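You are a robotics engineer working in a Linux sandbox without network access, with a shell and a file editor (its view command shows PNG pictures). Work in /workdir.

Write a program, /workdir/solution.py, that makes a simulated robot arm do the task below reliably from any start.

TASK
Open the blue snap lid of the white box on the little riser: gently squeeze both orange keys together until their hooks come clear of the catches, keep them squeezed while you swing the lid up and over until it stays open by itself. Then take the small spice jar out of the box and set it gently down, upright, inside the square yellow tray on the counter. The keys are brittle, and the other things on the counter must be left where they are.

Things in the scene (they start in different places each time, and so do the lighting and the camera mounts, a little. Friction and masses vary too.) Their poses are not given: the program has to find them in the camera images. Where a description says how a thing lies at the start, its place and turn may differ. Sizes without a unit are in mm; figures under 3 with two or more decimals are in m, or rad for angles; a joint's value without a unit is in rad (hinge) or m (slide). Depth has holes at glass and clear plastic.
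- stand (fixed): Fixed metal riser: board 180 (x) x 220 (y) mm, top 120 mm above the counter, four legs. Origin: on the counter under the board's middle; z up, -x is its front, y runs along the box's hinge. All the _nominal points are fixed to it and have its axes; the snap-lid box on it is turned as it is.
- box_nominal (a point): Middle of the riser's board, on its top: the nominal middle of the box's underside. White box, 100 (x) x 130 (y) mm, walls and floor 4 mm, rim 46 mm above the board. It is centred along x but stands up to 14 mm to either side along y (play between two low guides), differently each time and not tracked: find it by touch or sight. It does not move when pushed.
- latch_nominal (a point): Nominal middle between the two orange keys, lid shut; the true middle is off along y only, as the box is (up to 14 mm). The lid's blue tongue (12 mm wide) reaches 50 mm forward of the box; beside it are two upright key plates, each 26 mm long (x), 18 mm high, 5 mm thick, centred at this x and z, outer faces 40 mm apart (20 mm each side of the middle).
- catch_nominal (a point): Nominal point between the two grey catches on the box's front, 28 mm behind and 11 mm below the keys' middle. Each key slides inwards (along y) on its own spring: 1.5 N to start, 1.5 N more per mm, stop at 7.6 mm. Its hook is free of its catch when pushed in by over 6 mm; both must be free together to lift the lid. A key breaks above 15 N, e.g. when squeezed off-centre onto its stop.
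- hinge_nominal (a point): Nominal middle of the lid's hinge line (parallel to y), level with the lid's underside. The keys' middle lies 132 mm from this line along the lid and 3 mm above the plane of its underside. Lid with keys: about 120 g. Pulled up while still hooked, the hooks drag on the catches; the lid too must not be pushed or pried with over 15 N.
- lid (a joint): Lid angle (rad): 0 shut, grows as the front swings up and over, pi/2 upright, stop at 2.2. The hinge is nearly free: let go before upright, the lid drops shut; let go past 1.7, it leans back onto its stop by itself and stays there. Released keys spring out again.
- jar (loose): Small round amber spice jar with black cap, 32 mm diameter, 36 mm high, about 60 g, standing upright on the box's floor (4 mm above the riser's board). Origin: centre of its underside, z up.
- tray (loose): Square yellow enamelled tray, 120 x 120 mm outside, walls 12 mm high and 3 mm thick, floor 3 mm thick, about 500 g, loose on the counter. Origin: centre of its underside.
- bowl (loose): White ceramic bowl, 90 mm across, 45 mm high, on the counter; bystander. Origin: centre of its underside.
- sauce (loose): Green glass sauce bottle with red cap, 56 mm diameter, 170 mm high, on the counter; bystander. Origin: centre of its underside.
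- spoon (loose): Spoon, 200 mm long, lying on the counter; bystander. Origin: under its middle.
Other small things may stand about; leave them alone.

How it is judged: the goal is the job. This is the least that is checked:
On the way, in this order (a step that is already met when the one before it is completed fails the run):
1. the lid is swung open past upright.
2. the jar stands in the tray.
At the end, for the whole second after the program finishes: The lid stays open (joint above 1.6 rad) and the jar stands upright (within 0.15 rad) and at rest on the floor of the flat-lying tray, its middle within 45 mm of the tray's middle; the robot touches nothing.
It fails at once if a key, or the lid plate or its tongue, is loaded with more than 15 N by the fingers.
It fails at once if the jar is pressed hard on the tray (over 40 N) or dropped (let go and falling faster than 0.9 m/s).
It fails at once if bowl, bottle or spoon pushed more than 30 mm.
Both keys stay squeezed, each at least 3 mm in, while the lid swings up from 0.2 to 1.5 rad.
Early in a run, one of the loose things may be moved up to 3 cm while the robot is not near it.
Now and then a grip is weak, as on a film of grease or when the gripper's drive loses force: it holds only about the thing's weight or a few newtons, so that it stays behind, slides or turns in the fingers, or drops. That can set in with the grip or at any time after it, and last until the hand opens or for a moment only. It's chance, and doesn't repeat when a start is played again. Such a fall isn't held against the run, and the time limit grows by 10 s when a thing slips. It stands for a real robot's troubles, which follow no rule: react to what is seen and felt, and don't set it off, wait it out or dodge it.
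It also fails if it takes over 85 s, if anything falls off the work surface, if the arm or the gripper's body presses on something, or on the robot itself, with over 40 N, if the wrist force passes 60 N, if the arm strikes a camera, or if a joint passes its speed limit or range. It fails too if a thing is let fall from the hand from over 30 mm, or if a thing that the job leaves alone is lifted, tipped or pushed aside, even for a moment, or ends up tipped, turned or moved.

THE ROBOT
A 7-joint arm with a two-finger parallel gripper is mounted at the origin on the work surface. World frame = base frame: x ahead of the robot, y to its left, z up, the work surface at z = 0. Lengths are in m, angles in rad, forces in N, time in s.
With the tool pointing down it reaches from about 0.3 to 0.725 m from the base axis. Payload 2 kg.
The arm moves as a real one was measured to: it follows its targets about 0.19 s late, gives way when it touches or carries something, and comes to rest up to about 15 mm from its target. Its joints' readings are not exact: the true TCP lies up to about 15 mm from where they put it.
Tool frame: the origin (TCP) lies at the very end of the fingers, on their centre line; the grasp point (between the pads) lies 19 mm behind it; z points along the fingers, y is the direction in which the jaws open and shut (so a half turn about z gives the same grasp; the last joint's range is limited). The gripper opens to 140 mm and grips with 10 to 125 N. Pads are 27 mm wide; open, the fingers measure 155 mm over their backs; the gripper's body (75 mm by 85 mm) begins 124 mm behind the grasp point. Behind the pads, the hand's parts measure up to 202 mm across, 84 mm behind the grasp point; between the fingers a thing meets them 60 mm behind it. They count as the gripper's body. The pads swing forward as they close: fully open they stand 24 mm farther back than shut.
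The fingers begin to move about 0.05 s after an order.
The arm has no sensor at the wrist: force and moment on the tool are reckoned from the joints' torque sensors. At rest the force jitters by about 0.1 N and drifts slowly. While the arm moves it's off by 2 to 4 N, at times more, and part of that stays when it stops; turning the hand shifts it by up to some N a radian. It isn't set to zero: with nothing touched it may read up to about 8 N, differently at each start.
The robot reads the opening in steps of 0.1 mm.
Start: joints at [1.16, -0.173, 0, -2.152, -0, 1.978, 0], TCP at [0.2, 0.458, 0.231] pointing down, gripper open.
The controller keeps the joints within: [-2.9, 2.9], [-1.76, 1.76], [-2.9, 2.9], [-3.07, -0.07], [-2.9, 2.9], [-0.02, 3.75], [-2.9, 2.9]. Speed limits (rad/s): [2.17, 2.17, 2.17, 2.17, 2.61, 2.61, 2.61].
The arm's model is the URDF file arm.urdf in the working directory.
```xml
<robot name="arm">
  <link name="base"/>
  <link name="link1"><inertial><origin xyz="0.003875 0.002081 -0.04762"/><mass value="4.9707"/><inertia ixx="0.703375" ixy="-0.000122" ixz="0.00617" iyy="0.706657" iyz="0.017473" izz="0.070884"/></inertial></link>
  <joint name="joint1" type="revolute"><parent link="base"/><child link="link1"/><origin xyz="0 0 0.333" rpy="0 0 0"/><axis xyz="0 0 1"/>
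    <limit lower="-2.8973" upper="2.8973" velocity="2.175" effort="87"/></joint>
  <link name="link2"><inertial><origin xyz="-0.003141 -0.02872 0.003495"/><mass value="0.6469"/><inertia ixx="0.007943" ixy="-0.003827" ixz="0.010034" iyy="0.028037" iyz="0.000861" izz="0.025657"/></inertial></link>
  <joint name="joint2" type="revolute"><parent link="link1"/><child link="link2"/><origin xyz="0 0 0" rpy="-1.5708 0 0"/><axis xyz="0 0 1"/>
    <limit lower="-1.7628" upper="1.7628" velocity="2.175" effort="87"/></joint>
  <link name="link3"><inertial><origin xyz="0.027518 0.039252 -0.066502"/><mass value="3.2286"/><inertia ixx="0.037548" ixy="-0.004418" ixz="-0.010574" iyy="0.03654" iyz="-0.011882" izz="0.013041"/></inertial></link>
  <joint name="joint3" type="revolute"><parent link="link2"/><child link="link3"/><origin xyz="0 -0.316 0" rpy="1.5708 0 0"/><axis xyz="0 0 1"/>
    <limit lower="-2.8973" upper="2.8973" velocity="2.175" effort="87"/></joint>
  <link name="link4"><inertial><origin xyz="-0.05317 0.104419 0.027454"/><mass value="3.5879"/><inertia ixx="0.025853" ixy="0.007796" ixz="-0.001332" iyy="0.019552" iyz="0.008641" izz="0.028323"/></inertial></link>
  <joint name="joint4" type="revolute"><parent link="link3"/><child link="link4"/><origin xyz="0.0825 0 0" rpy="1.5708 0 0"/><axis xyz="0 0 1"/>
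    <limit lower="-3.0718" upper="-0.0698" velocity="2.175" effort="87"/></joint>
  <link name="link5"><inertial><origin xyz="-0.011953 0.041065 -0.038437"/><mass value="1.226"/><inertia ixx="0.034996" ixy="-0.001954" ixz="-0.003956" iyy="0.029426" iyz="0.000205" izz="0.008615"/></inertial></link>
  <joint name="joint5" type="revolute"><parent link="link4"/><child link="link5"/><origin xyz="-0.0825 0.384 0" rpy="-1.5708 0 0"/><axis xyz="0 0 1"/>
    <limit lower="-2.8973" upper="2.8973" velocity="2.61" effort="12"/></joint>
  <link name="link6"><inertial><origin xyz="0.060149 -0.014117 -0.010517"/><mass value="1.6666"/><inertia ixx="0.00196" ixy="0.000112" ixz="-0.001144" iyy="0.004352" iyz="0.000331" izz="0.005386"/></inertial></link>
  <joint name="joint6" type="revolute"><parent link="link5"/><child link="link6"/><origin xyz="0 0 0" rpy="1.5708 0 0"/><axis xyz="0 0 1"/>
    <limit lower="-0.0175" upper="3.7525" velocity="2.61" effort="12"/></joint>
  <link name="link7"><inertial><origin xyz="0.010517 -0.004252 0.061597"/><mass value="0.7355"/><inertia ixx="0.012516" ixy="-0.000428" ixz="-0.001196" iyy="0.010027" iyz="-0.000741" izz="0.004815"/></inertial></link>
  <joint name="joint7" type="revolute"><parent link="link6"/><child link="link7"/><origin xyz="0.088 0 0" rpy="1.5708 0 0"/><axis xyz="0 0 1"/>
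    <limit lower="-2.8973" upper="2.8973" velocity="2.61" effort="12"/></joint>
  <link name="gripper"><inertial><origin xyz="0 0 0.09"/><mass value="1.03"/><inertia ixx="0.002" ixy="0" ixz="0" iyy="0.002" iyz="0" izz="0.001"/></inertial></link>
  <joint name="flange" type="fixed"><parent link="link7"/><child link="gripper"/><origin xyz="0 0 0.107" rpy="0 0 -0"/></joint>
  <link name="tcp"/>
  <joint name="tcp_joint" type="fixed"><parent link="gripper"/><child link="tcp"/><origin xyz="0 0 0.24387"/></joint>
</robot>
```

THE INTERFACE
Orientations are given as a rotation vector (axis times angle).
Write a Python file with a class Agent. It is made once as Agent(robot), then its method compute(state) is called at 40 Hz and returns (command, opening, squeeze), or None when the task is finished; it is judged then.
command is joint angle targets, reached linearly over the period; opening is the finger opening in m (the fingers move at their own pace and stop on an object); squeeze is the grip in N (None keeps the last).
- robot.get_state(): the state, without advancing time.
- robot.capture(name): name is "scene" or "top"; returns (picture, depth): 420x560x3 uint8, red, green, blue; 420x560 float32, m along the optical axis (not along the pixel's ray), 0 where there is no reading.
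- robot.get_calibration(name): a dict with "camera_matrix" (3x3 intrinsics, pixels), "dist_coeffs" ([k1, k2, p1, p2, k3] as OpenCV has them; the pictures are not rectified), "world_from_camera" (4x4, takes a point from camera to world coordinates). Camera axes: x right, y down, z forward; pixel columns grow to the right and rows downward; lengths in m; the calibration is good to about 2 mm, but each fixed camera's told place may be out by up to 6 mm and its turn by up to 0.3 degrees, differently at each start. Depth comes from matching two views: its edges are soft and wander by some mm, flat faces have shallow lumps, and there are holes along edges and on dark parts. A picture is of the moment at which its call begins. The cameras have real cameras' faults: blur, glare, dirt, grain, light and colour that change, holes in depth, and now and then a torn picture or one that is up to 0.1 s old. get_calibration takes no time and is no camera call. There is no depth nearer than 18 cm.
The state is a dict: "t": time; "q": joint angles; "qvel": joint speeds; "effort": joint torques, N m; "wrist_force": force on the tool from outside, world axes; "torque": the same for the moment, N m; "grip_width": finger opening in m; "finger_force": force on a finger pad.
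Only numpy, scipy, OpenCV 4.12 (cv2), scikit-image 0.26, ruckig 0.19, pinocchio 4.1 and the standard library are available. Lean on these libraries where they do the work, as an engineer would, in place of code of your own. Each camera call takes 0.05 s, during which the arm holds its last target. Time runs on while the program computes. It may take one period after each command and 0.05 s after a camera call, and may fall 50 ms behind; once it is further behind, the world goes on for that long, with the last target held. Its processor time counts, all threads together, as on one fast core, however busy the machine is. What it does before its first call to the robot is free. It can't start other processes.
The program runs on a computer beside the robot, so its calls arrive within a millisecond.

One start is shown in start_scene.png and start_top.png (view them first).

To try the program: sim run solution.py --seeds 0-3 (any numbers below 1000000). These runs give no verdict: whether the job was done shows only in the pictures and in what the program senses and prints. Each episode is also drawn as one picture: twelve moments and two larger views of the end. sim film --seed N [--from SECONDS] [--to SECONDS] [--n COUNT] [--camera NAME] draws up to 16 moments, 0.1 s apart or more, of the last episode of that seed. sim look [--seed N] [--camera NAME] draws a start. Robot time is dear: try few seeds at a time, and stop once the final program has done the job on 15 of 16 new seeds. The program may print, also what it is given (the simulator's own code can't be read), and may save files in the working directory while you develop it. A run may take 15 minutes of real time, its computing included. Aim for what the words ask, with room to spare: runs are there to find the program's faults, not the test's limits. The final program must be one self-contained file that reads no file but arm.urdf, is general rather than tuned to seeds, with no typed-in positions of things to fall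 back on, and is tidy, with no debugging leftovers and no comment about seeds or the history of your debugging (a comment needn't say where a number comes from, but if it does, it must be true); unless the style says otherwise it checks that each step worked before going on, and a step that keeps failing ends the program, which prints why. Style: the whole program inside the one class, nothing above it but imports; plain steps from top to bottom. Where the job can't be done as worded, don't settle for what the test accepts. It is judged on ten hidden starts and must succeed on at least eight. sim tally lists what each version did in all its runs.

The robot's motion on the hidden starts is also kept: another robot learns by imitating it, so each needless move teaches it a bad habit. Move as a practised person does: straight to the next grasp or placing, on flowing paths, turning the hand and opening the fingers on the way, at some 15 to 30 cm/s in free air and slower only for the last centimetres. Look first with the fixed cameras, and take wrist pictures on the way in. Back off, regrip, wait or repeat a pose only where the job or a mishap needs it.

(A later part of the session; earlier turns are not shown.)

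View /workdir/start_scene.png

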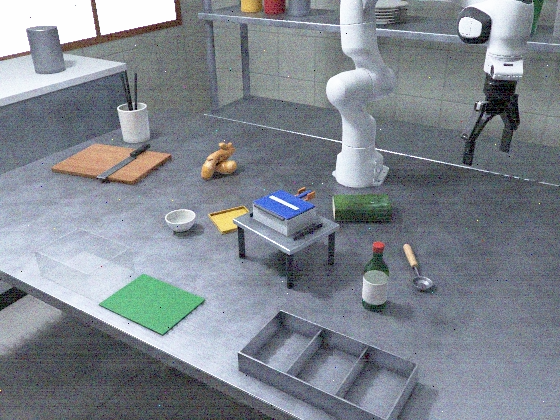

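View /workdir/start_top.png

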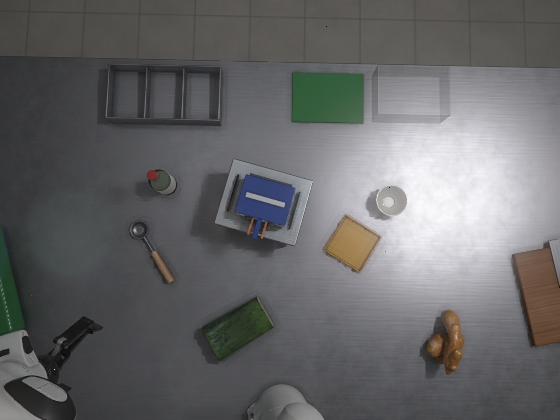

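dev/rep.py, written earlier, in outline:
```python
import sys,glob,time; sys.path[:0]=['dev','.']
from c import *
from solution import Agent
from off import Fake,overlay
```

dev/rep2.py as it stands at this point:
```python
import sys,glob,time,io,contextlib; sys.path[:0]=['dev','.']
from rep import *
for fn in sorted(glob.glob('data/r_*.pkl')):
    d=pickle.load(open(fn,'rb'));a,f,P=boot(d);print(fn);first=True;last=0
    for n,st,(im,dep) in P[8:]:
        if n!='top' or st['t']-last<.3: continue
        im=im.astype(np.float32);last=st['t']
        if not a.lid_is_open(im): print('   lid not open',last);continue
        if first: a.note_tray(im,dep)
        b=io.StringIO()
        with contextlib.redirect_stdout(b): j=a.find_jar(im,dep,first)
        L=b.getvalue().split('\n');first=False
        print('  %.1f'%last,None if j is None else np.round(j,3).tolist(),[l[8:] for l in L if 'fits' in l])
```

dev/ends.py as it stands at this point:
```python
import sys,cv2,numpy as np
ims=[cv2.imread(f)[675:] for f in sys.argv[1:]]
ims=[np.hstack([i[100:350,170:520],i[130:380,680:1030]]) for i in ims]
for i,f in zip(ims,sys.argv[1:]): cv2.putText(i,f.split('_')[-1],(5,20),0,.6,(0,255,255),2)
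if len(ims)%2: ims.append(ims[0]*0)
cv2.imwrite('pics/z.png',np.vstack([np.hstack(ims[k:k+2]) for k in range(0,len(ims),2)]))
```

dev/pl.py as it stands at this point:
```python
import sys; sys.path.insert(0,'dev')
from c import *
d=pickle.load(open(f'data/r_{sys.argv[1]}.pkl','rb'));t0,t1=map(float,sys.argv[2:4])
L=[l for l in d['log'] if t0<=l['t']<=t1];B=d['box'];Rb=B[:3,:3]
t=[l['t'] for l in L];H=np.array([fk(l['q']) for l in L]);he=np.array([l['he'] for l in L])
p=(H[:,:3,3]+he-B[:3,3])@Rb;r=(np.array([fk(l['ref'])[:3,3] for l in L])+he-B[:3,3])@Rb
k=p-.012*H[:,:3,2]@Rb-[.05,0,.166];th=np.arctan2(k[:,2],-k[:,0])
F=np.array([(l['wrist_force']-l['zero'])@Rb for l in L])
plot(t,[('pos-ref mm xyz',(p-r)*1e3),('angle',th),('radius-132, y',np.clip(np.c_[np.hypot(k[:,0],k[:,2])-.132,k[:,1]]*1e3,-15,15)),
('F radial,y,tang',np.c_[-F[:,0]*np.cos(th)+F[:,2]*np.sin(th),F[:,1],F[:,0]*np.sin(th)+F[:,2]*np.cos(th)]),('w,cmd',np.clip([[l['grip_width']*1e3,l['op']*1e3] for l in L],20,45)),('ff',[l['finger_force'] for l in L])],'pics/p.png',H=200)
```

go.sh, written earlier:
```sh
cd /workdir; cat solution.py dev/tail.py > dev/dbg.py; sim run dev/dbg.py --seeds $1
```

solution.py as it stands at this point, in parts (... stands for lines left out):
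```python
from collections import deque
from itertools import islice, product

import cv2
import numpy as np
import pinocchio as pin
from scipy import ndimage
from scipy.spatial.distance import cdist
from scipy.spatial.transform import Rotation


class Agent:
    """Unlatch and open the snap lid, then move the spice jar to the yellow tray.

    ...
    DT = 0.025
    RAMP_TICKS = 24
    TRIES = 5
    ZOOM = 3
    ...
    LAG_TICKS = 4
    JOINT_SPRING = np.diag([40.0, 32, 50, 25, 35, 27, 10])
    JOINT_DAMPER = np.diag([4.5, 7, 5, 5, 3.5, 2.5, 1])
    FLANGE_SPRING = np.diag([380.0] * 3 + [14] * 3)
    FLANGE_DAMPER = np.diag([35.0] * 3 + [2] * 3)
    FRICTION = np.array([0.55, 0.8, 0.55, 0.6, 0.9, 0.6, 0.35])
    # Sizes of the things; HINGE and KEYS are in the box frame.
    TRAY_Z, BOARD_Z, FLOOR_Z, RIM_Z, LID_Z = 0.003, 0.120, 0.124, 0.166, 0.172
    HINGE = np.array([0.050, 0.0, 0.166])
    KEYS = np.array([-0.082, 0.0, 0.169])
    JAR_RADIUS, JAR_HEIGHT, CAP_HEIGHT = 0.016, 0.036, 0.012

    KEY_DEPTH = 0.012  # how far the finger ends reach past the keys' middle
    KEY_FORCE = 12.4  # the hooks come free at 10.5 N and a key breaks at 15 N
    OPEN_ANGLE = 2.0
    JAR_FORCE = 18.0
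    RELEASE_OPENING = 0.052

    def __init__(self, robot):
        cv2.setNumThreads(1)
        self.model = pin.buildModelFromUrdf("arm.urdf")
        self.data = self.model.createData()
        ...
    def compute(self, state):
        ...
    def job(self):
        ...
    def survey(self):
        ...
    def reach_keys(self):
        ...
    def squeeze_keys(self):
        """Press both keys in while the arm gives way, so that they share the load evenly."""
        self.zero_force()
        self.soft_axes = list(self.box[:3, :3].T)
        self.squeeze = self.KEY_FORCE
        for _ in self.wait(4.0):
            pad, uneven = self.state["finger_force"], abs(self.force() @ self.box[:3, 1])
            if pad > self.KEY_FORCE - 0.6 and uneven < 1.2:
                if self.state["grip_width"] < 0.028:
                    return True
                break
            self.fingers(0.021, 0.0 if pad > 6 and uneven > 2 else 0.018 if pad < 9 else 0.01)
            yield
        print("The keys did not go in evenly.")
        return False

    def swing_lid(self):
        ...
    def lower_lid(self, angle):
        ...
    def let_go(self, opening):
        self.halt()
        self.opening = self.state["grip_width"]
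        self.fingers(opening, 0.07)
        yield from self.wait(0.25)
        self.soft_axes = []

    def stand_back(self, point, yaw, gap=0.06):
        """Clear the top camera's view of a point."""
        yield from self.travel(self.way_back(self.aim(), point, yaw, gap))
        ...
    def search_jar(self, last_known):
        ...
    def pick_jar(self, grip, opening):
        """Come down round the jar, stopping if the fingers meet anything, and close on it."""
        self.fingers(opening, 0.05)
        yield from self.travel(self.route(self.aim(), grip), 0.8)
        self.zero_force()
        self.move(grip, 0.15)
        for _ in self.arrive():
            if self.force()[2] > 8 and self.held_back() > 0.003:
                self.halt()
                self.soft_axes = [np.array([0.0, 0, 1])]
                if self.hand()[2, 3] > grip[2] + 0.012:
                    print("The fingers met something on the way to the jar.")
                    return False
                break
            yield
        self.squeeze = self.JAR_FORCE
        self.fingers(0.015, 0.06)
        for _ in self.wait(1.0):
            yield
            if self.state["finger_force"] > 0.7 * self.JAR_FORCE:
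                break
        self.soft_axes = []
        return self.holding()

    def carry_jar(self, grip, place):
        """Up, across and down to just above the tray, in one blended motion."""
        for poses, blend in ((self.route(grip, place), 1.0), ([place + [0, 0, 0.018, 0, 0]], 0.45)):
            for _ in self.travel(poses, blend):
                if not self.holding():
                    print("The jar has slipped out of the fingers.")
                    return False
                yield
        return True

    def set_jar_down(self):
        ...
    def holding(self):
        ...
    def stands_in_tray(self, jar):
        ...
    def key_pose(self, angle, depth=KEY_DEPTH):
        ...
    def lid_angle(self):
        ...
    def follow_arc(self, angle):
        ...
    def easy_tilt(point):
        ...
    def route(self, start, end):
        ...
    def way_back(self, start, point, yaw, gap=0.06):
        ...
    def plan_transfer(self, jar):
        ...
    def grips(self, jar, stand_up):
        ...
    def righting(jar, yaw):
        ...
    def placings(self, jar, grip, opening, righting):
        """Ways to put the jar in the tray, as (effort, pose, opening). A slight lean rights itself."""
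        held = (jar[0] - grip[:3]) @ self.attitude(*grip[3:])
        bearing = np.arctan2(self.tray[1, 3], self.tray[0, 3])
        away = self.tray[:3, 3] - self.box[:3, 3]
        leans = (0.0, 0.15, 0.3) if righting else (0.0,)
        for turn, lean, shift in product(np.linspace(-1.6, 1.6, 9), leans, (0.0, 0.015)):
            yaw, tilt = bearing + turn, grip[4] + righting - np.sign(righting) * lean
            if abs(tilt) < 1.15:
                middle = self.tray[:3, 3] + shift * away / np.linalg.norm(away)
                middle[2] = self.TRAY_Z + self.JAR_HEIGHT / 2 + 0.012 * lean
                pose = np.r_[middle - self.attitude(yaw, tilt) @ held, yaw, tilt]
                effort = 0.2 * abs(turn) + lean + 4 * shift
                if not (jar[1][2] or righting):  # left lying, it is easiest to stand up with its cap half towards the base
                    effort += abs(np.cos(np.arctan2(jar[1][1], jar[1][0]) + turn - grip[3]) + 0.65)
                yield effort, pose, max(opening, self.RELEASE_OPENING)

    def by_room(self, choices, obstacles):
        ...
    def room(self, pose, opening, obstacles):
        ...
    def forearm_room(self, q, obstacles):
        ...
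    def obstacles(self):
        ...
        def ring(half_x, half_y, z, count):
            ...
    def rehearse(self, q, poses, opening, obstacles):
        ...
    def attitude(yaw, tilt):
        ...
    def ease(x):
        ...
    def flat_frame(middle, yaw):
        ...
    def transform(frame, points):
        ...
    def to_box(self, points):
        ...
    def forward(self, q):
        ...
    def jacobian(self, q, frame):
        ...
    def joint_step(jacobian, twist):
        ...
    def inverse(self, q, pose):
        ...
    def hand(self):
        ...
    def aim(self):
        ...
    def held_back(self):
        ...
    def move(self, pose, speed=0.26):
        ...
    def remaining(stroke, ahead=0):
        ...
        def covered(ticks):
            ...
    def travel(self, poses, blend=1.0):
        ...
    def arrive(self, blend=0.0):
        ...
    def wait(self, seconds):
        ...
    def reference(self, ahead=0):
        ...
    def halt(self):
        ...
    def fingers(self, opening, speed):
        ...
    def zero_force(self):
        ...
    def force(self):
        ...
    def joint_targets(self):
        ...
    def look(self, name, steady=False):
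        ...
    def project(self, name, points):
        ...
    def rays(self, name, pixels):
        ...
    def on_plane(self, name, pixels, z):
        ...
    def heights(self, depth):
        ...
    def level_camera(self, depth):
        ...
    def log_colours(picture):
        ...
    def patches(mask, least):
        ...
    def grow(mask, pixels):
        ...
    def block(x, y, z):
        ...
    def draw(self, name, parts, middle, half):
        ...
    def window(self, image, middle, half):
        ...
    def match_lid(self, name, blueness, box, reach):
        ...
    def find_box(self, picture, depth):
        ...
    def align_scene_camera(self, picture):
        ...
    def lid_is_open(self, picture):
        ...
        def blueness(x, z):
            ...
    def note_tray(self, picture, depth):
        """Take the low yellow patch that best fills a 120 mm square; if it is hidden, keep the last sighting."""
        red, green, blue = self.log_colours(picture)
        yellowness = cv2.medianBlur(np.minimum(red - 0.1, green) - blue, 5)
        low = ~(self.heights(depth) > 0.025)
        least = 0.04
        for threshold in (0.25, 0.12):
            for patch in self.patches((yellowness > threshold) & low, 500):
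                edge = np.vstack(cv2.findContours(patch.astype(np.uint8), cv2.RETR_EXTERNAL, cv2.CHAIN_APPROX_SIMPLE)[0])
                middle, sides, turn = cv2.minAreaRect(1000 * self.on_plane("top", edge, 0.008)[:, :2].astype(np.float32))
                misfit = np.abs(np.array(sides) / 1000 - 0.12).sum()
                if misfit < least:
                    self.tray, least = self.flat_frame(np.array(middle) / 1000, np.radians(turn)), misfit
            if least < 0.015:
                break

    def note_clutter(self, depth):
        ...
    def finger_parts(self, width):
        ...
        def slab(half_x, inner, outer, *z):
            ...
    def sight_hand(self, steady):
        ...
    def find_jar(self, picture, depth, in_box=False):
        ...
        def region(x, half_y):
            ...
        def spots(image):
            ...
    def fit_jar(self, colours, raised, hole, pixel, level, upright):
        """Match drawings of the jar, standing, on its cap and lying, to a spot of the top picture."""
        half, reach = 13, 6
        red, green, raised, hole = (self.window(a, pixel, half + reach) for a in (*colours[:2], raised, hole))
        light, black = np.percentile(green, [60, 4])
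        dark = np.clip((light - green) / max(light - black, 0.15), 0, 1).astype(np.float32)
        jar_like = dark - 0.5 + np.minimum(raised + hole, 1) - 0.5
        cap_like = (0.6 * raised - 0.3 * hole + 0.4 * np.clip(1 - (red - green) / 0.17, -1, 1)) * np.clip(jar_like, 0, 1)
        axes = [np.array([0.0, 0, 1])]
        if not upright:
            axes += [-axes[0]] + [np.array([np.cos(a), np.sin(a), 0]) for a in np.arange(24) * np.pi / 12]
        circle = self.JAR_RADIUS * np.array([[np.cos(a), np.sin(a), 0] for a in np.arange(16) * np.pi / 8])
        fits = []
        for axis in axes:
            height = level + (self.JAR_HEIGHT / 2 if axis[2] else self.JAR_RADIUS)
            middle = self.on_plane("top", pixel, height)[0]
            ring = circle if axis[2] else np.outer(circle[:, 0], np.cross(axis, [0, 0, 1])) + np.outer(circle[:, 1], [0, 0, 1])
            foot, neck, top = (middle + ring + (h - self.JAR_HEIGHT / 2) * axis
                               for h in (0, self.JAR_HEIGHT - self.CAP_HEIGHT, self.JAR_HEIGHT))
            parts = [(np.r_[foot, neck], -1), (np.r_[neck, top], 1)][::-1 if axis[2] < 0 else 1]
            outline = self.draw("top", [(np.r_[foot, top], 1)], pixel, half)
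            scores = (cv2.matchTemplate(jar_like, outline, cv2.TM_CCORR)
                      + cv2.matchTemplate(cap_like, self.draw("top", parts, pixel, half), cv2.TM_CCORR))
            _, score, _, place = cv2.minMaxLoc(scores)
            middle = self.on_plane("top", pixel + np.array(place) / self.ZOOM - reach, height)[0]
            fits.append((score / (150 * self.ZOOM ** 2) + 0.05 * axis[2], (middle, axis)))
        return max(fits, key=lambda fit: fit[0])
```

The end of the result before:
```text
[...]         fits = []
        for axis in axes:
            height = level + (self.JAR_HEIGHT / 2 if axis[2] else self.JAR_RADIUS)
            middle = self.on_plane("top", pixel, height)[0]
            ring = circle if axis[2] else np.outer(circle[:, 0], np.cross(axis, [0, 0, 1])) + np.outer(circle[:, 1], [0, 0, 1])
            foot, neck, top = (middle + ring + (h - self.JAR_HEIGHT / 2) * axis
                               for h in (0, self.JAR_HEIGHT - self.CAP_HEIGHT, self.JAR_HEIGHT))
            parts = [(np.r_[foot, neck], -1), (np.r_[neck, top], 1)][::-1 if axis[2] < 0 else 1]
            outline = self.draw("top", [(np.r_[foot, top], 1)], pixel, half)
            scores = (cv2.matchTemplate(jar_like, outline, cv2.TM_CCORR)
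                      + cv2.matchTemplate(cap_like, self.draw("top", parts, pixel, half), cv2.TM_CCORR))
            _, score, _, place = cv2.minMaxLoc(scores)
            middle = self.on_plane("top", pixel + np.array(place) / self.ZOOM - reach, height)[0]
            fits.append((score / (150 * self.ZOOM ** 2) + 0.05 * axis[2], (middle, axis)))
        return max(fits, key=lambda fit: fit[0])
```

```bash
cd /workdir; python3 - <<'E'
s=open('solution.py').read()
def rep(a,b):
    global s
    assert s.count(a)==1,(s.count(a),a)
    s=s.replace(a,b)
def between(a,b,new):
    global s
    i=s.index(a);j=s.index(b,i);s=s[:i]+new+s[j:]
between("        self.squeeze = self.JAR_FORCE\n","    def carry_jar",'''        firm = yield from self.close_on_jar()
        if self.holding() and not firm:
            print("The grip on the jar is weak; taking it again.")
            yield from self.let_go(opening)
            yield from self.close_on_jar()
        self.soft_axes = []
        return self.holding()

    def close_on_jar(self):
        """Close until the grip is firm or the fingers have stopped; tell whether it is firm."""
        self.squeeze = self.JAR_FORCE
        self.fingers(0.015, 0.06)
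        widths = deque([np.inf] * 8, maxlen=8)
        for _ in self.wait(1.0):
            yield
            widths.append(self.state["grip_width"])
            if self.state["finger_force"] > 0.6 * self.JAR_FORCE:
                return True
            if widths[0] - widths[-1] < 0.0003:
                break
        return False

''')
rep('''                if not (jar[1][2] or righting):  # left lying, it is easiest to stand up with its cap half towards the base
''','''                if not (jar[1][2] or righting):
                    # Left lying, it is easiest to stand up with its cap half towards the base.
''')
rep('''                edge = np.vstack(cv2.findContours(patch.astype(np.uint8), cv2.RETR_EXTERNAL, cv2.CHAIN_APPROX_SIMPLE)[0])
                middle, sides, turn = cv2.minAreaRect(1000 * self.on_plane("top", edge, 0.008)[:, :2].astype(np.float32))
''','''                edges, _ = cv2.findContours(np.uint8(patch), cv2.RETR_EXTERNAL, cv2.CHAIN_APPROX_SIMPLE)
                outline = self.on_plane("top", np.vstack(edges), 0.008)[:, :2]
                middle, sides, turn = cv2.minAreaRect(np.float32(1000 * outline))
''')
rep('''        cap_like = (0.6 * raised - 0.3 * hole + 0.4 * np.clip(1 - (red - green) / 0.17, -1, 1)) * np.clip(jar_like, 0, 1)
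''','''        colourless = np.clip(1 - (red - green) / 0.17, -1, 1)
        cap_like = (0.6 * raised - 0.3 * hole + 0.4 * colourless) * np.clip(jar_like, 0, 1)
''')
rep('''        circle = self.JAR_RADIUS * np.array([[np.cos(a), np.sin(a), 0] for a in np.arange(16) * np.pi / 8])
''','''        circle = self.JAR_RADIUS * np.array([[np.cos(a), np.sin(a)] for a in np.arange(16) * np.pi / 8])
''')
rep('''            ring = circle if axis[2] else np.outer(circle[:, 0], np.cross(axis, [0, 0, 1])) + np.outer(circle[:, 1], [0, 0, 1])
''','''            ring = circle @ null_space(axis[None]).T
''')
rep("from scipy.spatial.distance","from scipy.linalg import null_space\nfrom scipy.spatial.distance")
open('solution.py','w').write(s)
E
cat > dev/sweep.py <<'E'
import sys,glob,time; sys.path[:0]=['dev','.']
from rep import *
d=pickle.load(open('data/r_43_26.pkl','rb'));a,f,P=boot(d);q0=P[0][1]['q'];g0=a.goal.copy();rng=np.random.default_rng(1);S=[];bad=0
for k in range(250):
    r,b,yaw=rng.uniform(.48,.68),rng.uniform(-.1,.6),rng.uniform(-.7,.7);a.box=a.flat_frame(r*np.array([np.cos(b),np.sin(b)]),yaw);a.box_yaw=yaw
    while True:
        r2,b2=rng.uniform(.39,.76),rng.uniform(-.75,-.2);a.tray=a.flat_frame(r2*np.array([np.cos(b2),np.sin(b2)]),rng.uniform(0,1.6))
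        if np.linalg.norm(np.maximum(abs(a.to_box(a.tray[:3,3])[:2])-[.09,.11],0))>.06: break
    a.clutter=np.zeros((0,3));a.hand_error=np.array([-.008,0,-.008]);a.key_tilt=a.easy_tilt(a.transform(a.box,a.KEYS));a.q_ref=q0.copy();a.goal=g0.copy();a.strokes=[]
    a.holding=lambda:True;out={}
    def go():
        a.move(a.key_pose(0,-.045));yield from a.arrive();a.move(a.key_pose(0),.1);yield from a.arrive()
        for t in np.linspace(0,1,136): a.goal=a.key_pose(2*a.ease(t))-np.r_[a.hand_error,0,0];yield
        yield from a.stand_back(a.transform(a.box,[-.015,0,.166]),yaw)
        g,o,pl=a.plan_transfer((a.transform(a.box,[rng.uniform(-.03,0),rng.uniform(-.025,.025),.142]),np.array([0,0,1.])));out['p']=(g[3]-yaw,pl[3]-b2)
        yield from a.travel(a.route(a.aim(),g),.8);a.move(g,.15);yield from a.arrive()
        yield from a.carry_jar(g,pl);yield from a.arrive();yield from a.stand_back(np.r_[pl[:2],.036],b2)
    Q=[]
    try:
        for _ in go(): a.joint_targets();Q.append(a.q_ref)
    except RuntimeError as e: print('FAIL',np.round([r,b,yaw,r2,b2],2),a.to_box(a.tray[:3,3]));continue
    Q=np.array(Q);v=(abs(np.diff(Q,axis=0))*40/a.model.velocityLimit).max();sp=np.minimum(Q-a.model.lowerPositionLimit,a.model.upperPositionLimit-Q).min()
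    S.append((v,sp,Q[:,5].max(),Q[:,3].max(),*np.abs(out['p'])))
    if v>.62 or sp<.03: print(np.round([r,b,yaw,r2,b2],2),np.array(S[-1]))
print(np.percentile(S,[0,50,90,100],axis=0))
E
OMP_NUM_THREADS=1 python3 dev/sweep.py; OMP_NUM_THREADS=1 python3 dev/rep2.py | cut -c1-80 | head -24
```

```text
FAIL [ 0.52 -0.1  -0.17  0.73 -0.28] [ 0.2  -0.12  0.  ]
[[ 0.36  0.18  2.49 -2.15  0.    0.  ]
 [ 0.44  0.24  2.88 -1.82  0.    0.  ]
 [ 0.45  0.44  2.93 -1.41  0.    0.  ]
 [ 0.46  0.67  2.93 -0.9   0.    1.2 ]]
data/r_43_26.pkl
  10.7 [[0.419, 0.27, 0.142], [0.0, 0.0, 1.0]] []
  20.0 [[0.626, -0.259, 0.021], [0.0, 0.0, 1.0]] []
data/r_51_6.pkl
  11.1 [[0.481, 0.058, 0.142], [0.0, 0.0, 1.0]] []
  17.9 [[0.447, -0.156, 0.021], [0.0, 0.0, 1.0]] []
data/r_51_9.pkl
  10.9 [[0.479, 0.103, 0.142], [0.0, 0.0, 1.0]] []
  20.2 [[0.537, -0.224, 0.016], [-0.707, -0.707, 0.0]] []
  20.6 [[0.537, -0.224, 0.016], [-0.707, -0.707, 0.0]] []
  31.8 [[0.531, -0.347, 0.021], [0.0, 0.0, 1.0]] []
data/r_52_-2.pkl
  11.3 [[0.51, 0.004, 0.142], [0.0, 0.0, 1.0]] []
  18.3 [[0.401, -0.22, 0.021], [0.0, 0.0, 1.0]] []
data/r_55_10.pkl
  11.4 [[0.536, 0.086, 0.142], [0.0, 0.0, 1.0]] []
  16.4 [[0.571, 0.132, 0.14], [-0.259, 0.966, 0.0]] []
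  26.6 [[0.573, -0.193, 0.019], [-0.5, 0.866, 0.0]] []
  41.3 [[0.579, -0.192, 0.021], [0.0, 0.0, 1.0]] []
data/r_58_4.pkl
  11.4 [[0.563, 0.04, 0.142], [0.0, 0.0, 1.0]] []
  18.9 [[0.526, -0.259, 0.021], [0.0, 0.0, 1.0]] []
data/r_58_5.pkl
  11.1 [[0.566, 0.06, 0.142], [0.0, 0.0, 1.0]] []
```

```bash
cd /workdir; sim run solution.py --seeds 100-107
```

```text
seed 100: ran (20.58 s, 0.11 s of it while the program computed)
  peaks (forces smoothed over 0.04 s; joint_speed as a share of its limit): {'wrist_N': 5.07, 'joint_speed': 0.45}
  printed:
    Done: the lid is open and the jar stands in the tray.
seed 101: ran (19.96 s, 0.11 s of it while the program computed)
  peaks (forces smoothed over 0.04 s; joint_speed as a share of its limit): {'wrist_N': 4.79, 'joint_speed': 0.47}
  printed:
    Done: the lid is open and the jar stands in the tray.
seed 102: ran (20.02 s, 0.12 s of it while the program computed)
  peaks (forces smoothed over 0.04 s; joint_speed as a share of its limit): {'wrist_N': 3.59, 'joint_speed': 0.47}
  printed:
    Done: the lid is open and the jar stands in the tray.
seed 103: ran (21.07 s, 0.1 s of it while the program computed)
  peaks (forces smoothed over 0.04 s; joint_speed as a share of its limit): {'wrist_N': 4.58, 'joint_speed': 0.47}
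  printed:
    Done: the lid is open and the jar stands in the tray.
seed 104: ran (21.06 s, 0.08 s of it while the program computed)
  peaks (forces smoothed over 0.04 s; joint_speed as a share of its limit): {'wrist_N': 4.38, 'joint_speed': 0.47}
  printed:
    Done: the lid is open and the jar stands in the tray.
seed 105: ran (20.56 s, 0.11 s of it while the program computed)
  peaks (forces smoothed over 0.04 s; joint_speed as a share of its limit): {'wrist_N': 4.56, 'joint_speed': 0.47}
  printed:
    Done: the lid is open and the jar stands in the tray.
seed 106: ran (36.03 s, 0.12 s of it while the program computed)
  peaks (forces smoothed over 0.04 s; joint_speed as a share of its limit): {'wrist_N': 5.08, 'joint_speed': 0.46}
  printed:
    The keys did not go in evenly.
    The lid is not open.
    The keys did not go in evenly.
    The lid is not open.
    Done: the lid is open and the jar stands in the tray.
seed 107: ran (21.0 s, 0.07 s of it while the program computed)
  peaks (forces smoothed over 0.04 s; joint_speed as a share of its limit): {'wrist_N': 4.33, 'joint_speed': 0.47}
  printed:
    Done: the lid is open and the jar stands in the tray.
seed 100 drawn, picture: /workdir/pics/film_39_100.png
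seed 101 drawn, picture: /workdir/pics/film_39_101.png
seed 102 drawn, picture: /workdir/pics/film_39_102.png
seed 103 drawn, picture: /workdir/pics/film_39_103.png
seed 104 drawn, picture: /workdir/pics/film_39_104.png
seed 105 drawn, picture: /workdir/pics/film_39_105.png
seed 106 drawn, picture: /workdir/pics/film_39_106.png
seed 107 drawn, picture: /workdir/pics/film_39_107.png
8 run
```

```bash
cd /workdir; python3 dev/ends.py pics/film_39_10{0,1,2,3,4,5,6,7}.png; bash dev/go.sh 106; f=$(ls -t data | head -1); f=${f#r_}; python3 dev/pl.py ${f%.pkl} 3 22
```

View /workdir/pics/p.png

View /workdir/pics/z.png

```text
seed 106: ran (43.37 s, 0.14 s of it while the program computed)
  peaks (forces smoothed over 0.04 s; joint_speed as a share of its limit): {'wrist_N': 5.11, 'joint_speed': 0.46}
  printed:
    0.00 reach_keys w=140.0 ff=0.0
    4.27 squeeze_keys w=49.3 ff=0.0
    The keys did not go in evenly.
    8.27 let_go w=24.3 ff=11.6
    8.52 stand_back/travel w=37.9 ff=3.0
    9.14 stand_back w=60.0 ff=0.0
    The lid is not open.
    9.49 reach_keys w=60.0 ff=0.0
    11.59 squeeze_keys w=49.3 ff=0.0
    The keys did not go in evenly.
    15.59 let_go w=24.2 ff=11.8
    15.84 stand_back/travel w=37.8 ff=3.1
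    16.47 stand_back w=60.0 ff=0.0
    The lid is not open.
    16.82 reach_keys w=60.0 ff=0.0
    18.92 squeeze_keys w=49.3 ff=0.0
    The keys did not go in evenly.
    22.92 let_go w=24.3 ff=11.6
    23.17 stand_back/travel w=37.9 ff=3.0
    23.79 stand_back w=60.0 ff=0.0
    The lid is not open.
    24.14 reach_keys w=60.0 ff=0.0
    26.24 squeeze_keys w=49.3 ff=0.0
    27.69 swing_lid w=24.3 ff=11.8
    31.09 let_go w=27.1 ff=9.8
    31.34 stand_back/travel w=40.7 ff=1.0
    32.12 stand_back w=60.0 ff=0.0
    32.82 pick_jar/travel w=60.0 ff=0.0
    33.77 pick_jar w=55.9 ff=0.0
    34.87 pick_jar/close_on_jar w=55.9 ff=0.0
    35.34 carry_jar w=31.1 ff=12.0
    38.42 set_jar_down w=30.7 ff=18.4
    39.29 let_go w=30.7 ff=18.7
    39.54 search_jar/stand_back/travel w=44.4 ff=0.0
    41.27 search_jar/stand_back w=55.9 ff=0.0
    Done: the lid is open and the jar stands in the tray.
    41.97  w=55.9 ff=0.0
    data/r_55_16.pkl hand_error [-0.0075 -0.0045 -0.009 ] tray [ 0.59055133 -0.28784186]
seed 106 drawn, picture: /workdir/pics/film_40_106.png
1 run
```

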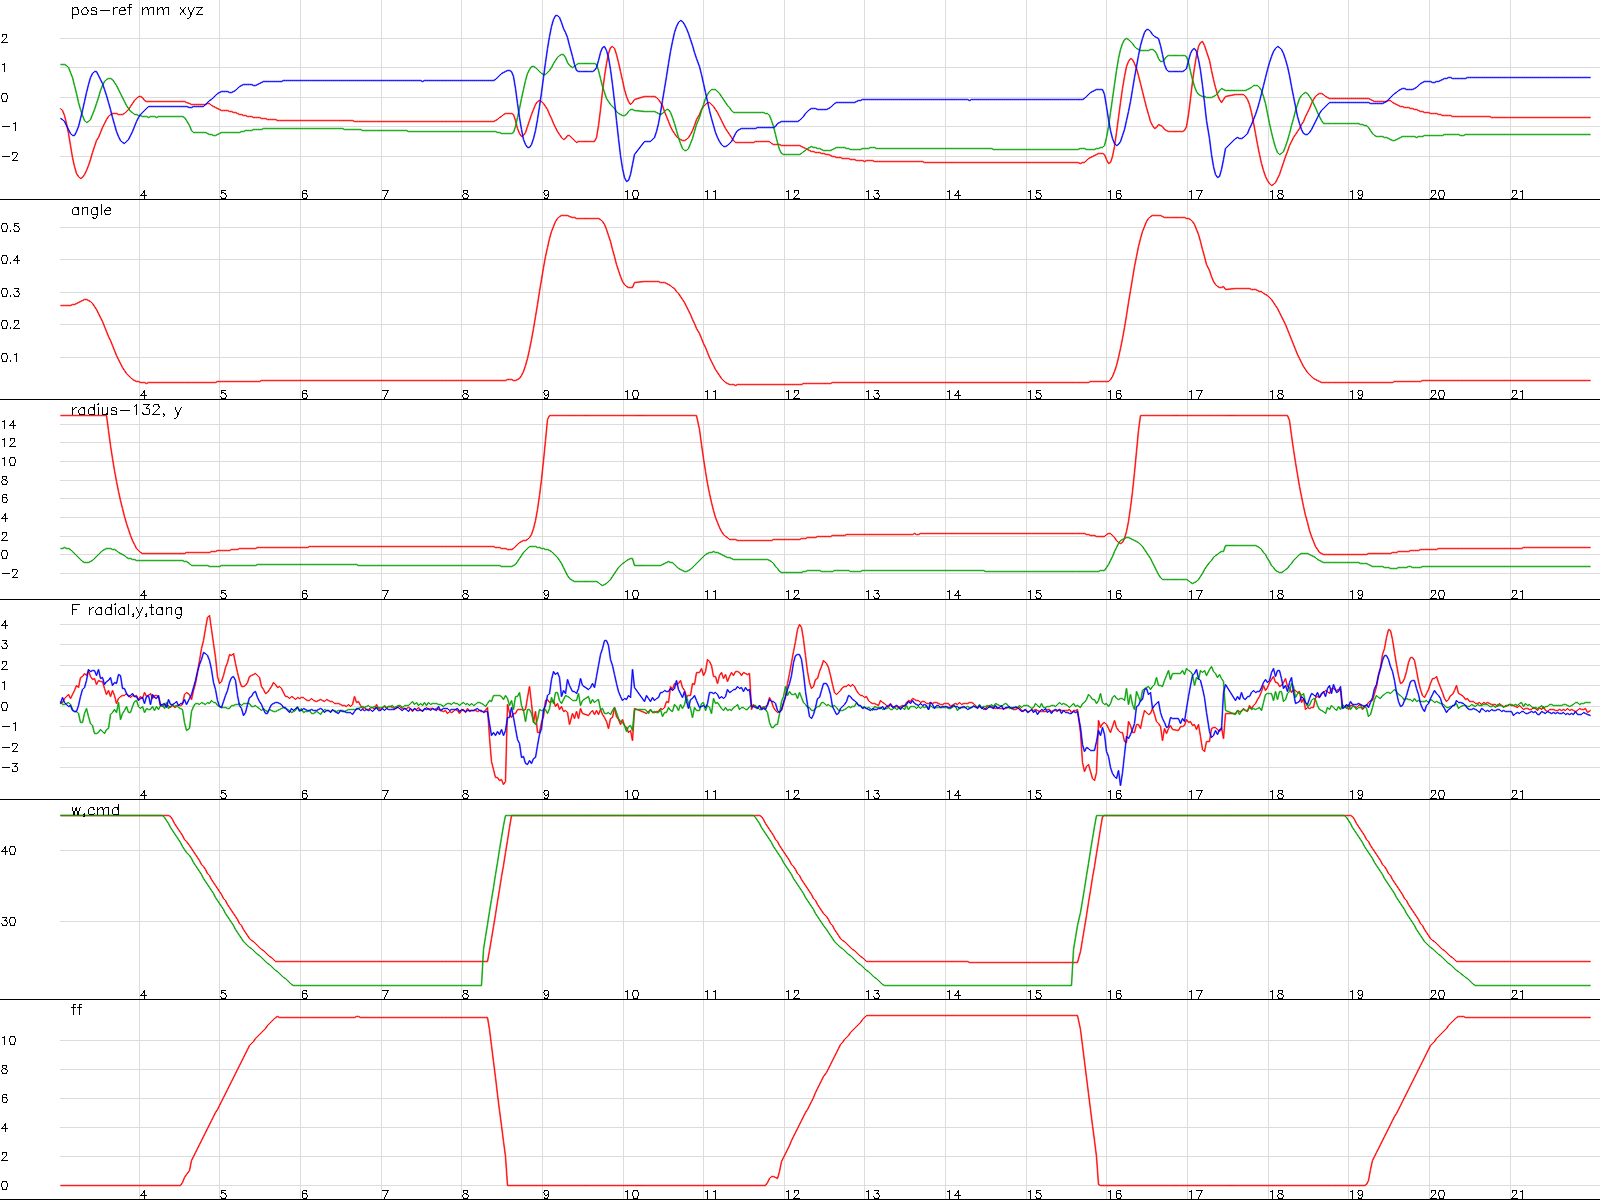

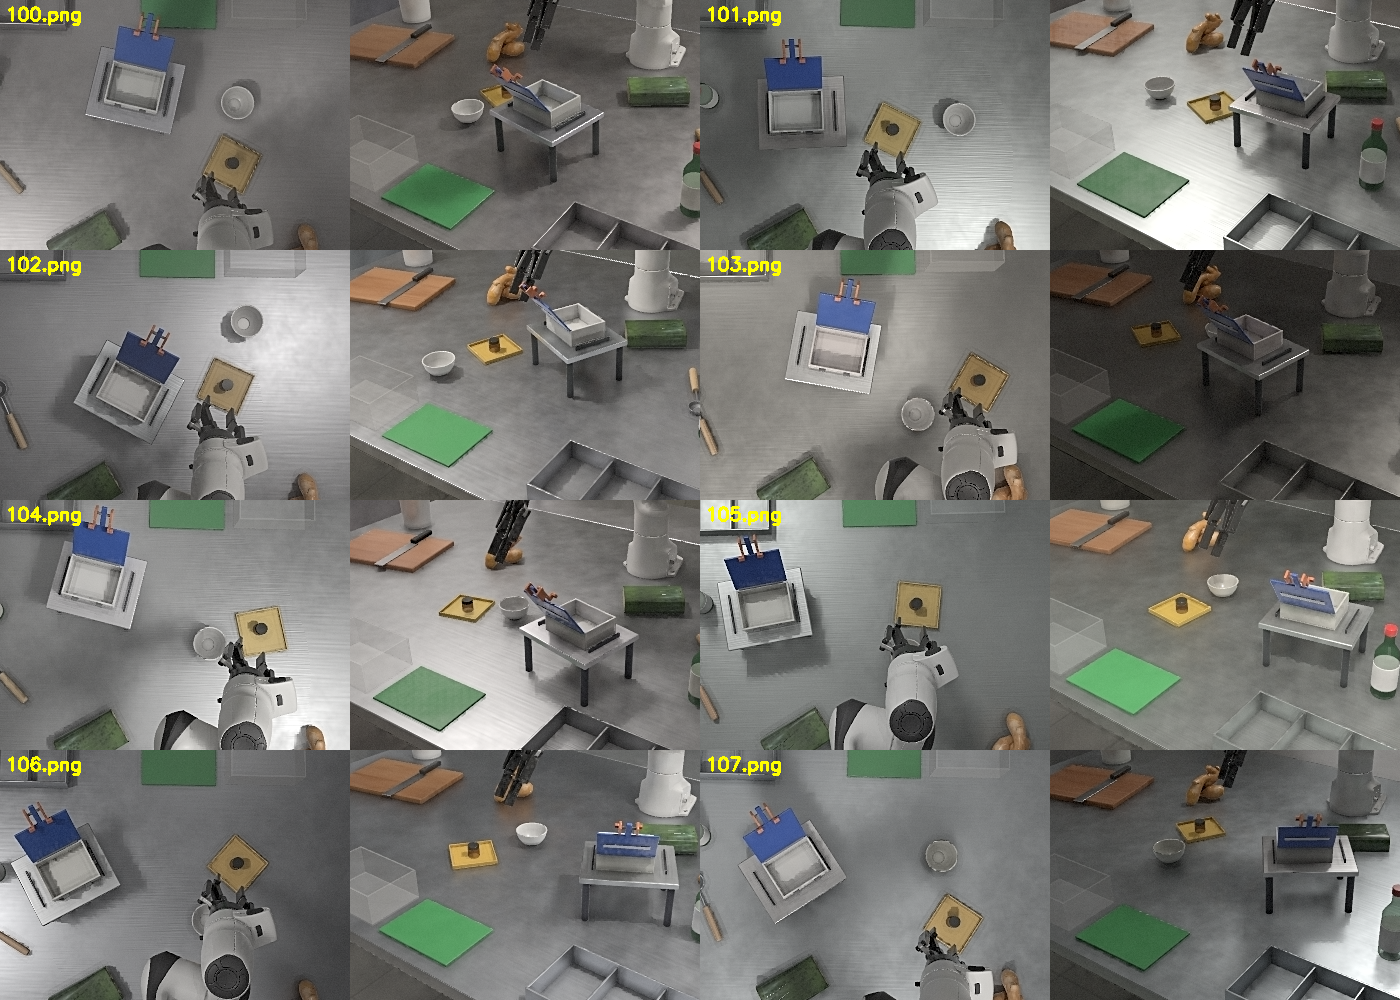

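```bash
cd /workdir; python3 - <<'E'
s=open('solution.py').read()
def rep(a,b):
    global s
    assert s.count(a)==1,(s.count(a),a)
    s=s.replace(a,b)
rep('''    KEY_FORCE = 12.4  # the hooks come free at 10.5 N and a key breaks at 15 N
''','''    KEY_FORCE = 12.4  # the hooks come free at 10.5 N and a key breaks at 15 N
    KEY_ENOUGH, KEY_MOST = 11.2, 13.2
''')
rep("if pad > self.KEY_FORCE - 0.6 and uneven < 1.2:","if pad - uneven / 2 > self.KEY_ENOUGH and uneven < 1.2:")
rep('''                break
            self.fingers(0.021,''','''                break
            if self.opening < 0.0215:  # the drive has stalled short
                self.squeeze = min(self.squeeze + 0.03, self.KEY_MOST)
            self.fingers(0.021,''')
rep('''        yield from self.wait(0.25)
''','''        yield from self.wait(0.25)
        for _ in self.wait(0.2):
            if self.state["finger_force"] < 0.3:
                break
            yield
''')
open('solution.py','w').write(s)
E
sim run solution.py --seeds 106 | grep -v drawn; sim run solution.py --seeds 200-207
```

```text
seed 106: ran (20.81 s, 0.13 s of it while the program computed)
  peaks (forces smoothed over 0.04 s; joint_speed as a share of its limit): {'wrist_N': 4.93, 'joint_speed': 0.46}
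  printed:
    Done: the lid is open and the jar stands in the tray.
1 run
seed 200: ran (21.01 s, 0.11 s of it while the program computed)
  peaks (forces smoothed over 0.04 s; joint_speed as a share of its limit): {'wrist_N': 5.61, 'joint_speed': 0.48}
  printed:
    Done: the lid is open and the jar stands in the tray.
seed 201: ran (20.8 s, 0.12 s of it while the program computed)
  peaks (forces smoothed over 0.04 s; joint_speed as a share of its limit): {'wrist_N': 5.49, 'joint_speed': 0.47}
  printed:
    Done: the lid is open and the jar stands in the tray.
seed 202: ran (21.27 s, 0.14 s of it while the program computed)
  peaks (forces smoothed over 0.04 s; joint_speed as a share of its limit): {'wrist_N': 4.12, 'joint_speed': 0.47}
  printed:
    Done: the lid is open and the jar stands in the tray.
seed 203: ran (19.93 s, 0.13 s of it while the program computed)
  peaks (forces smoothed over 0.04 s; joint_speed as a share of its limit): {'wrist_N': 5.05, 'joint_speed': 0.47}
  printed:
    Done: the lid is open and the jar stands in the tray.
seed 204: ran (21.22 s, 0.14 s of it while the program computed)
  peaks (forces smoothed over 0.04 s; joint_speed as a share of its limit): {'wrist_N': 3.66, 'joint_speed': 0.46}
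  printed:
    Done: the lid is open and the jar stands in the tray.
seed 205: ran (20.82 s, 0.12 s of it while the program computed)
  peaks (forces smoothed over 0.04 s; joint_speed as a share of its limit): {'wrist_N': 4.92, 'joint_speed': 0.47}
  printed:
    Done: the lid is open and the jar stands in the tray.
seed 206: ran (21.07 s, 0.1 s of it while the program computed)
  peaks (forces smoothed over 0.04 s; joint_speed as a share of its limit): {'wrist_N': 3.99, 'joint_speed': 0.46}
  printed:
    Done: the lid is open and the jar stands in the tray.
seed 207: ran (20.82 s, 0.1 s of it while the program computed)
  peaks (forces smoothed over 0.04 s; joint_speed as a share of its limit): {'wrist_N': 4.68, 'joint_speed': 0.46}
  printed:
    Done: the lid is open and the jar stands in the tray.
seed 200 drawn, picture: /workdir/pics/film_49_200.png
seed 201 drawn, picture: /workdir/pics/film_49_201.png
seed 202 drawn, picture: /workdir/pics/film_49_202.png
seed 203 drawn, picture: /workdir/pics/film_49_203.png
seed 204 drawn, picture: /workdir/pics/film_49_204.png
seed 205 drawn, picture: /workdir/pics/film_49_205.png
seed 206 drawn, picture: /workdir/pics/film_49_206.png
seed 207 drawn, picture: /workdir/pics/film_49_207.png
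8 run
```

```bash
cd /workdir; sim run solution.py --seeds 208-215; python3 dev/ends.py pics/film_49_20{0,1,2,3,4,5,6,7}.png; cp pics/z.png pics/endsA.png; python3 dev/ends.py $(for s in 208 209 210 211 212 213 214 215; do ls pics/film_*_$s.png; done); sim tally
```

View /workdir/pics/endsA.png

View /workdir/pics/z.png

```text
seed 208: ran (21.68 s, 0.11 s of it while the program computed)
  peaks (forces smoothed over 0.04 s; joint_speed as a share of its limit): {'wrist_N': 4.56, 'joint_speed': 0.47}
  printed:
    Done: the lid is open and the jar stands in the tray.
seed 209: ran (20.58 s, 0.13 s of it while the program computed)
  peaks (forces smoothed over 0.04 s; joint_speed as a share of its limit): {'wrist_N': 4.81, 'joint_speed': 0.48}
  printed:
    Done: the lid is open and the jar stands in the tray.
seed 210: ran (20.34 s, 0.12 s of it while the program computed)
  peaks (forces smoothed over 0.04 s; joint_speed as a share of its limit): {'wrist_N': 4.02, 'joint_speed': 0.46}
  printed:
    Done: the lid is open and the jar stands in the tray.
seed 211: ran (21.23 s, 0.11 s of it while the program computed)
  peaks (forces smoothed over 0.04 s; joint_speed as a share of its limit): {'wrist_N': 3.79, 'joint_speed': 0.47}
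  printed:
    Done: the lid is open and the jar stands in the tray.
seed 212: ran (21.24 s, 0.09 s of it while the program computed)
  peaks (forces smoothed over 0.04 s; joint_speed as a share of its limit): {'wrist_N': 4.66, 'joint_speed': 0.46}
  printed:
    Done: the lid is open and the jar stands in the tray.
seed 213: ran (21.19 s, 0.09 s of it while the program computed)
  peaks (forces smoothed over 0.04 s; joint_speed as a share of its limit): {'wrist_N': 5.32, 'joint_speed': 0.47}
  printed:
    Done: the lid is open and the jar stands in the tray.
seed 214: ran (20.82 s, 0.12 s of it while the program computed)
  peaks (forces smoothed over 0.04 s; joint_speed as a share of its limit): {'wrist_N': 4.56, 'joint_speed': 0.47}
  printed:
    Done: the lid is open and the jar stands in the tray.
seed 215: ran (21.12 s, 0.07 s of it while the program computed)
  peaks (forces smoothed over 0.04 s; joint_speed as a share of its limit): {'wrist_N': 4.76, 'joint_speed': 0.46}
  printed:
    Done: the lid is open and the jar stands in the tray.
seed 208 drawn, picture: /workdir/pics/film_57_208.png
seed 209 drawn, picture: /workdir/pics/film_57_209.png
seed 210 drawn, picture: /workdir/pics/film_57_210.png
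seed 211 drawn, picture: /workdir/pics/film_57_211.png
seed 212 drawn, picture: /workdir/pics/film_57_212.png
seed 213 drawn, picture: /workdir/pics/film_57_213.png
seed 214 drawn, picture: /workdir/pics/film_57_214.png
seed 215 drawn, picture: /workdir/pics/film_57_215.png
8 run
version 1, dev/grab.py: 6 runs, on seeds 0-5; peak wrist force 0 N, highest fall 0 mm, largest shift of a thing to be left alone 0 mm
version 2, dev/e1.py: 2 runs, on seeds 1,5; peak wrist force 1 N, highest fall 0 mm, largest shift of a thing to be left alone 0 mm
version 3, dev/dbg.py: 1 runs, on seeds 1; peak wrist force 7 N, highest fall 0 mm, largest shift of a thing to be left alone 0 mm
version 4, dev/dbg.py: 4 runs, on seeds 0-3; peak wrist force 13 N, highest fall 0 mm, largest shift of a thing to be left alone 0 mm
version 5, dev/dbg.py: 8 runs, on seeds 4-11; peak wrist force 5 N, highest fall 0 mm, largest shift of a thing to be left alone 0 mm
version 6, dev/dbgm.py: 4 runs, on seeds 2,5,7,11; peak wrist force 44 N, highest fall 76 mm, largest shift of a thing to be left alone 0 mm
version 7, dev/dbgm.py: 4 runs, on seeds 2,4,6,9; peak wrist force 12 N, highest fall 28 mm, largest shift of a thing to be left alone 0 mm
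version 8, dev/dbg.py: 1 runs, on seeds 12; peak wrist force 4 N, highest fall 0 mm, largest shift of a thing to be left alone 0 mm
version 9, dev/dbgk.py: 1 runs, on seeds 13; peak wrist force 37 N, highest fall 0 mm, largest shift of a thing to be left alone 0 mm
version 10, solution.py: 8 runs, on seeds 100-107; peak wrist force 5 N, highest fall 0 mm, largest shift of a thing to be left alone 0 mm
version 11, dev/dbg.py: 1 runs, on seeds 106; peak wrist force 5 N, highest fall 0 mm, largest shift of a thing to be left alone 0 mm
version 12, solution.py as it stands: 17 runs, on seeds 106,200-215; peak wrist force 6 N, highest fall 0 mm, largest shift of a thing to be left alone 0 mm
```

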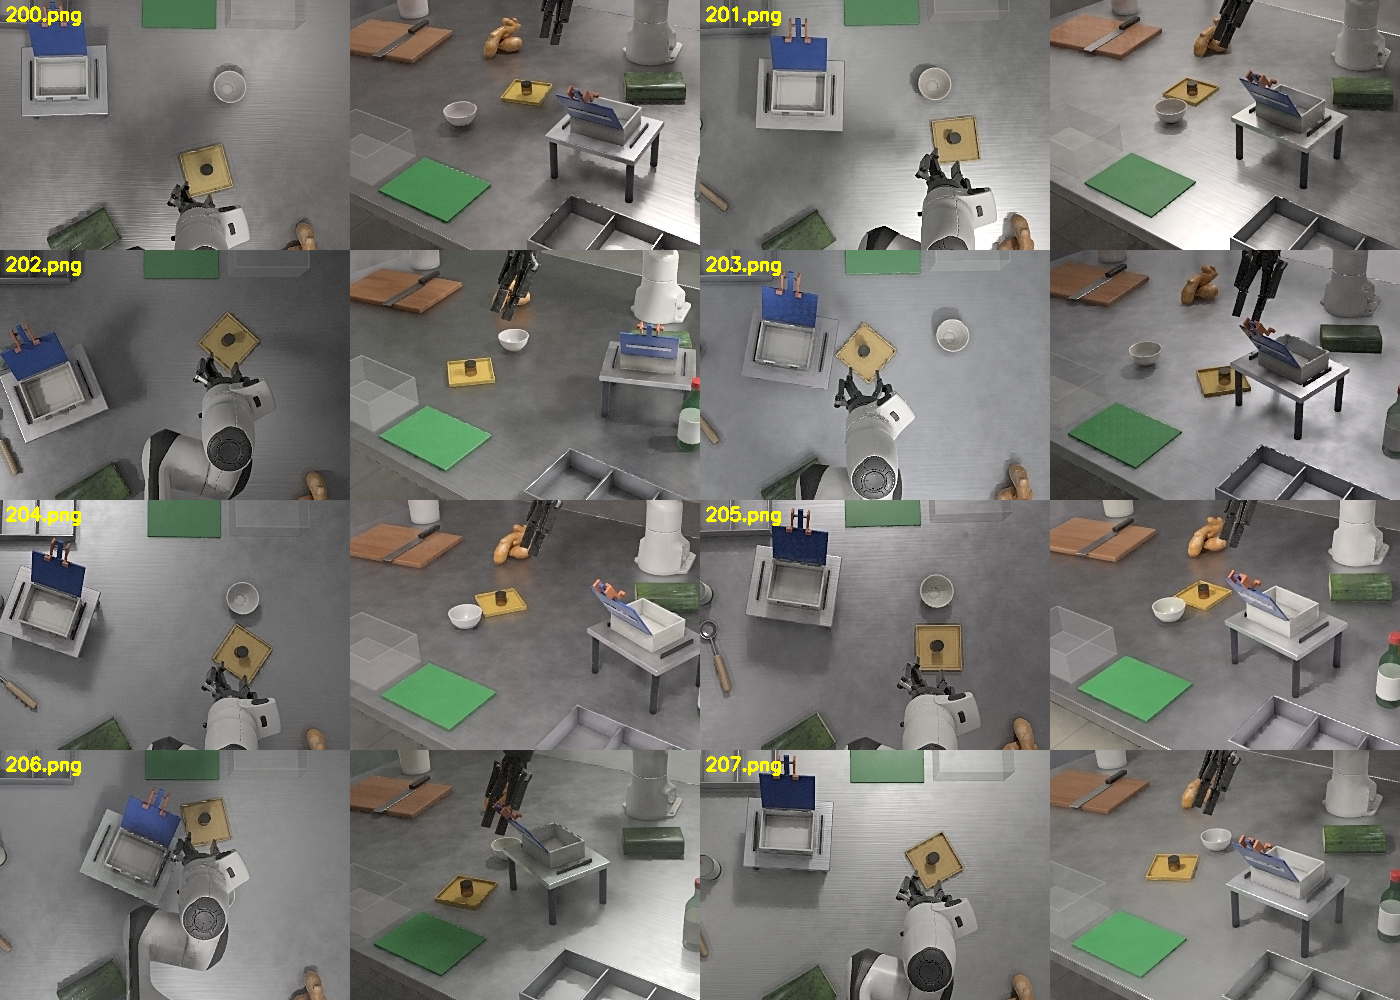

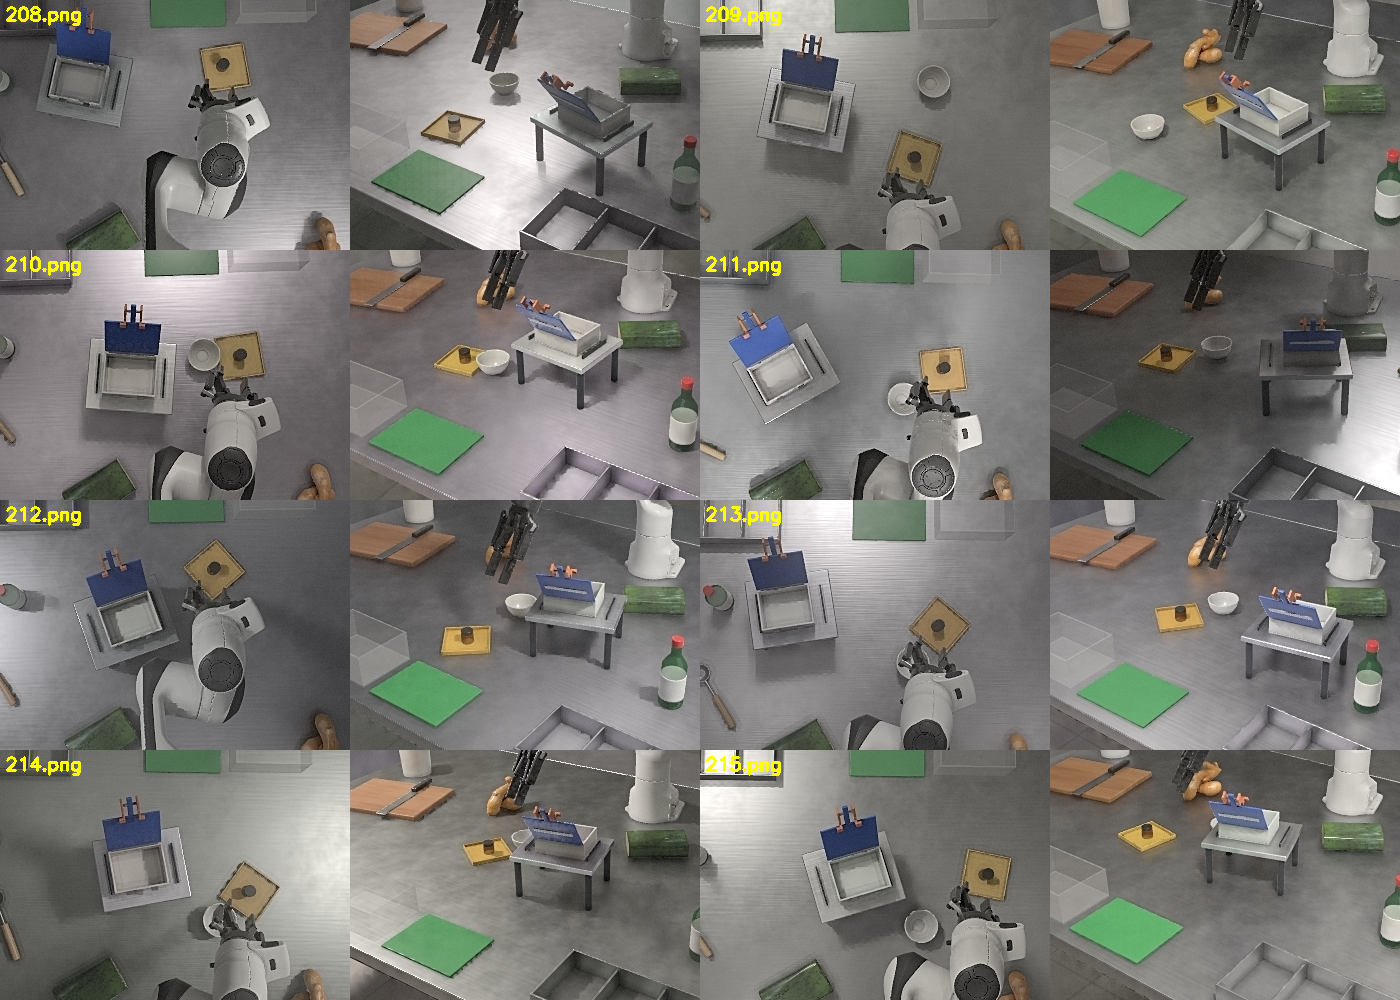

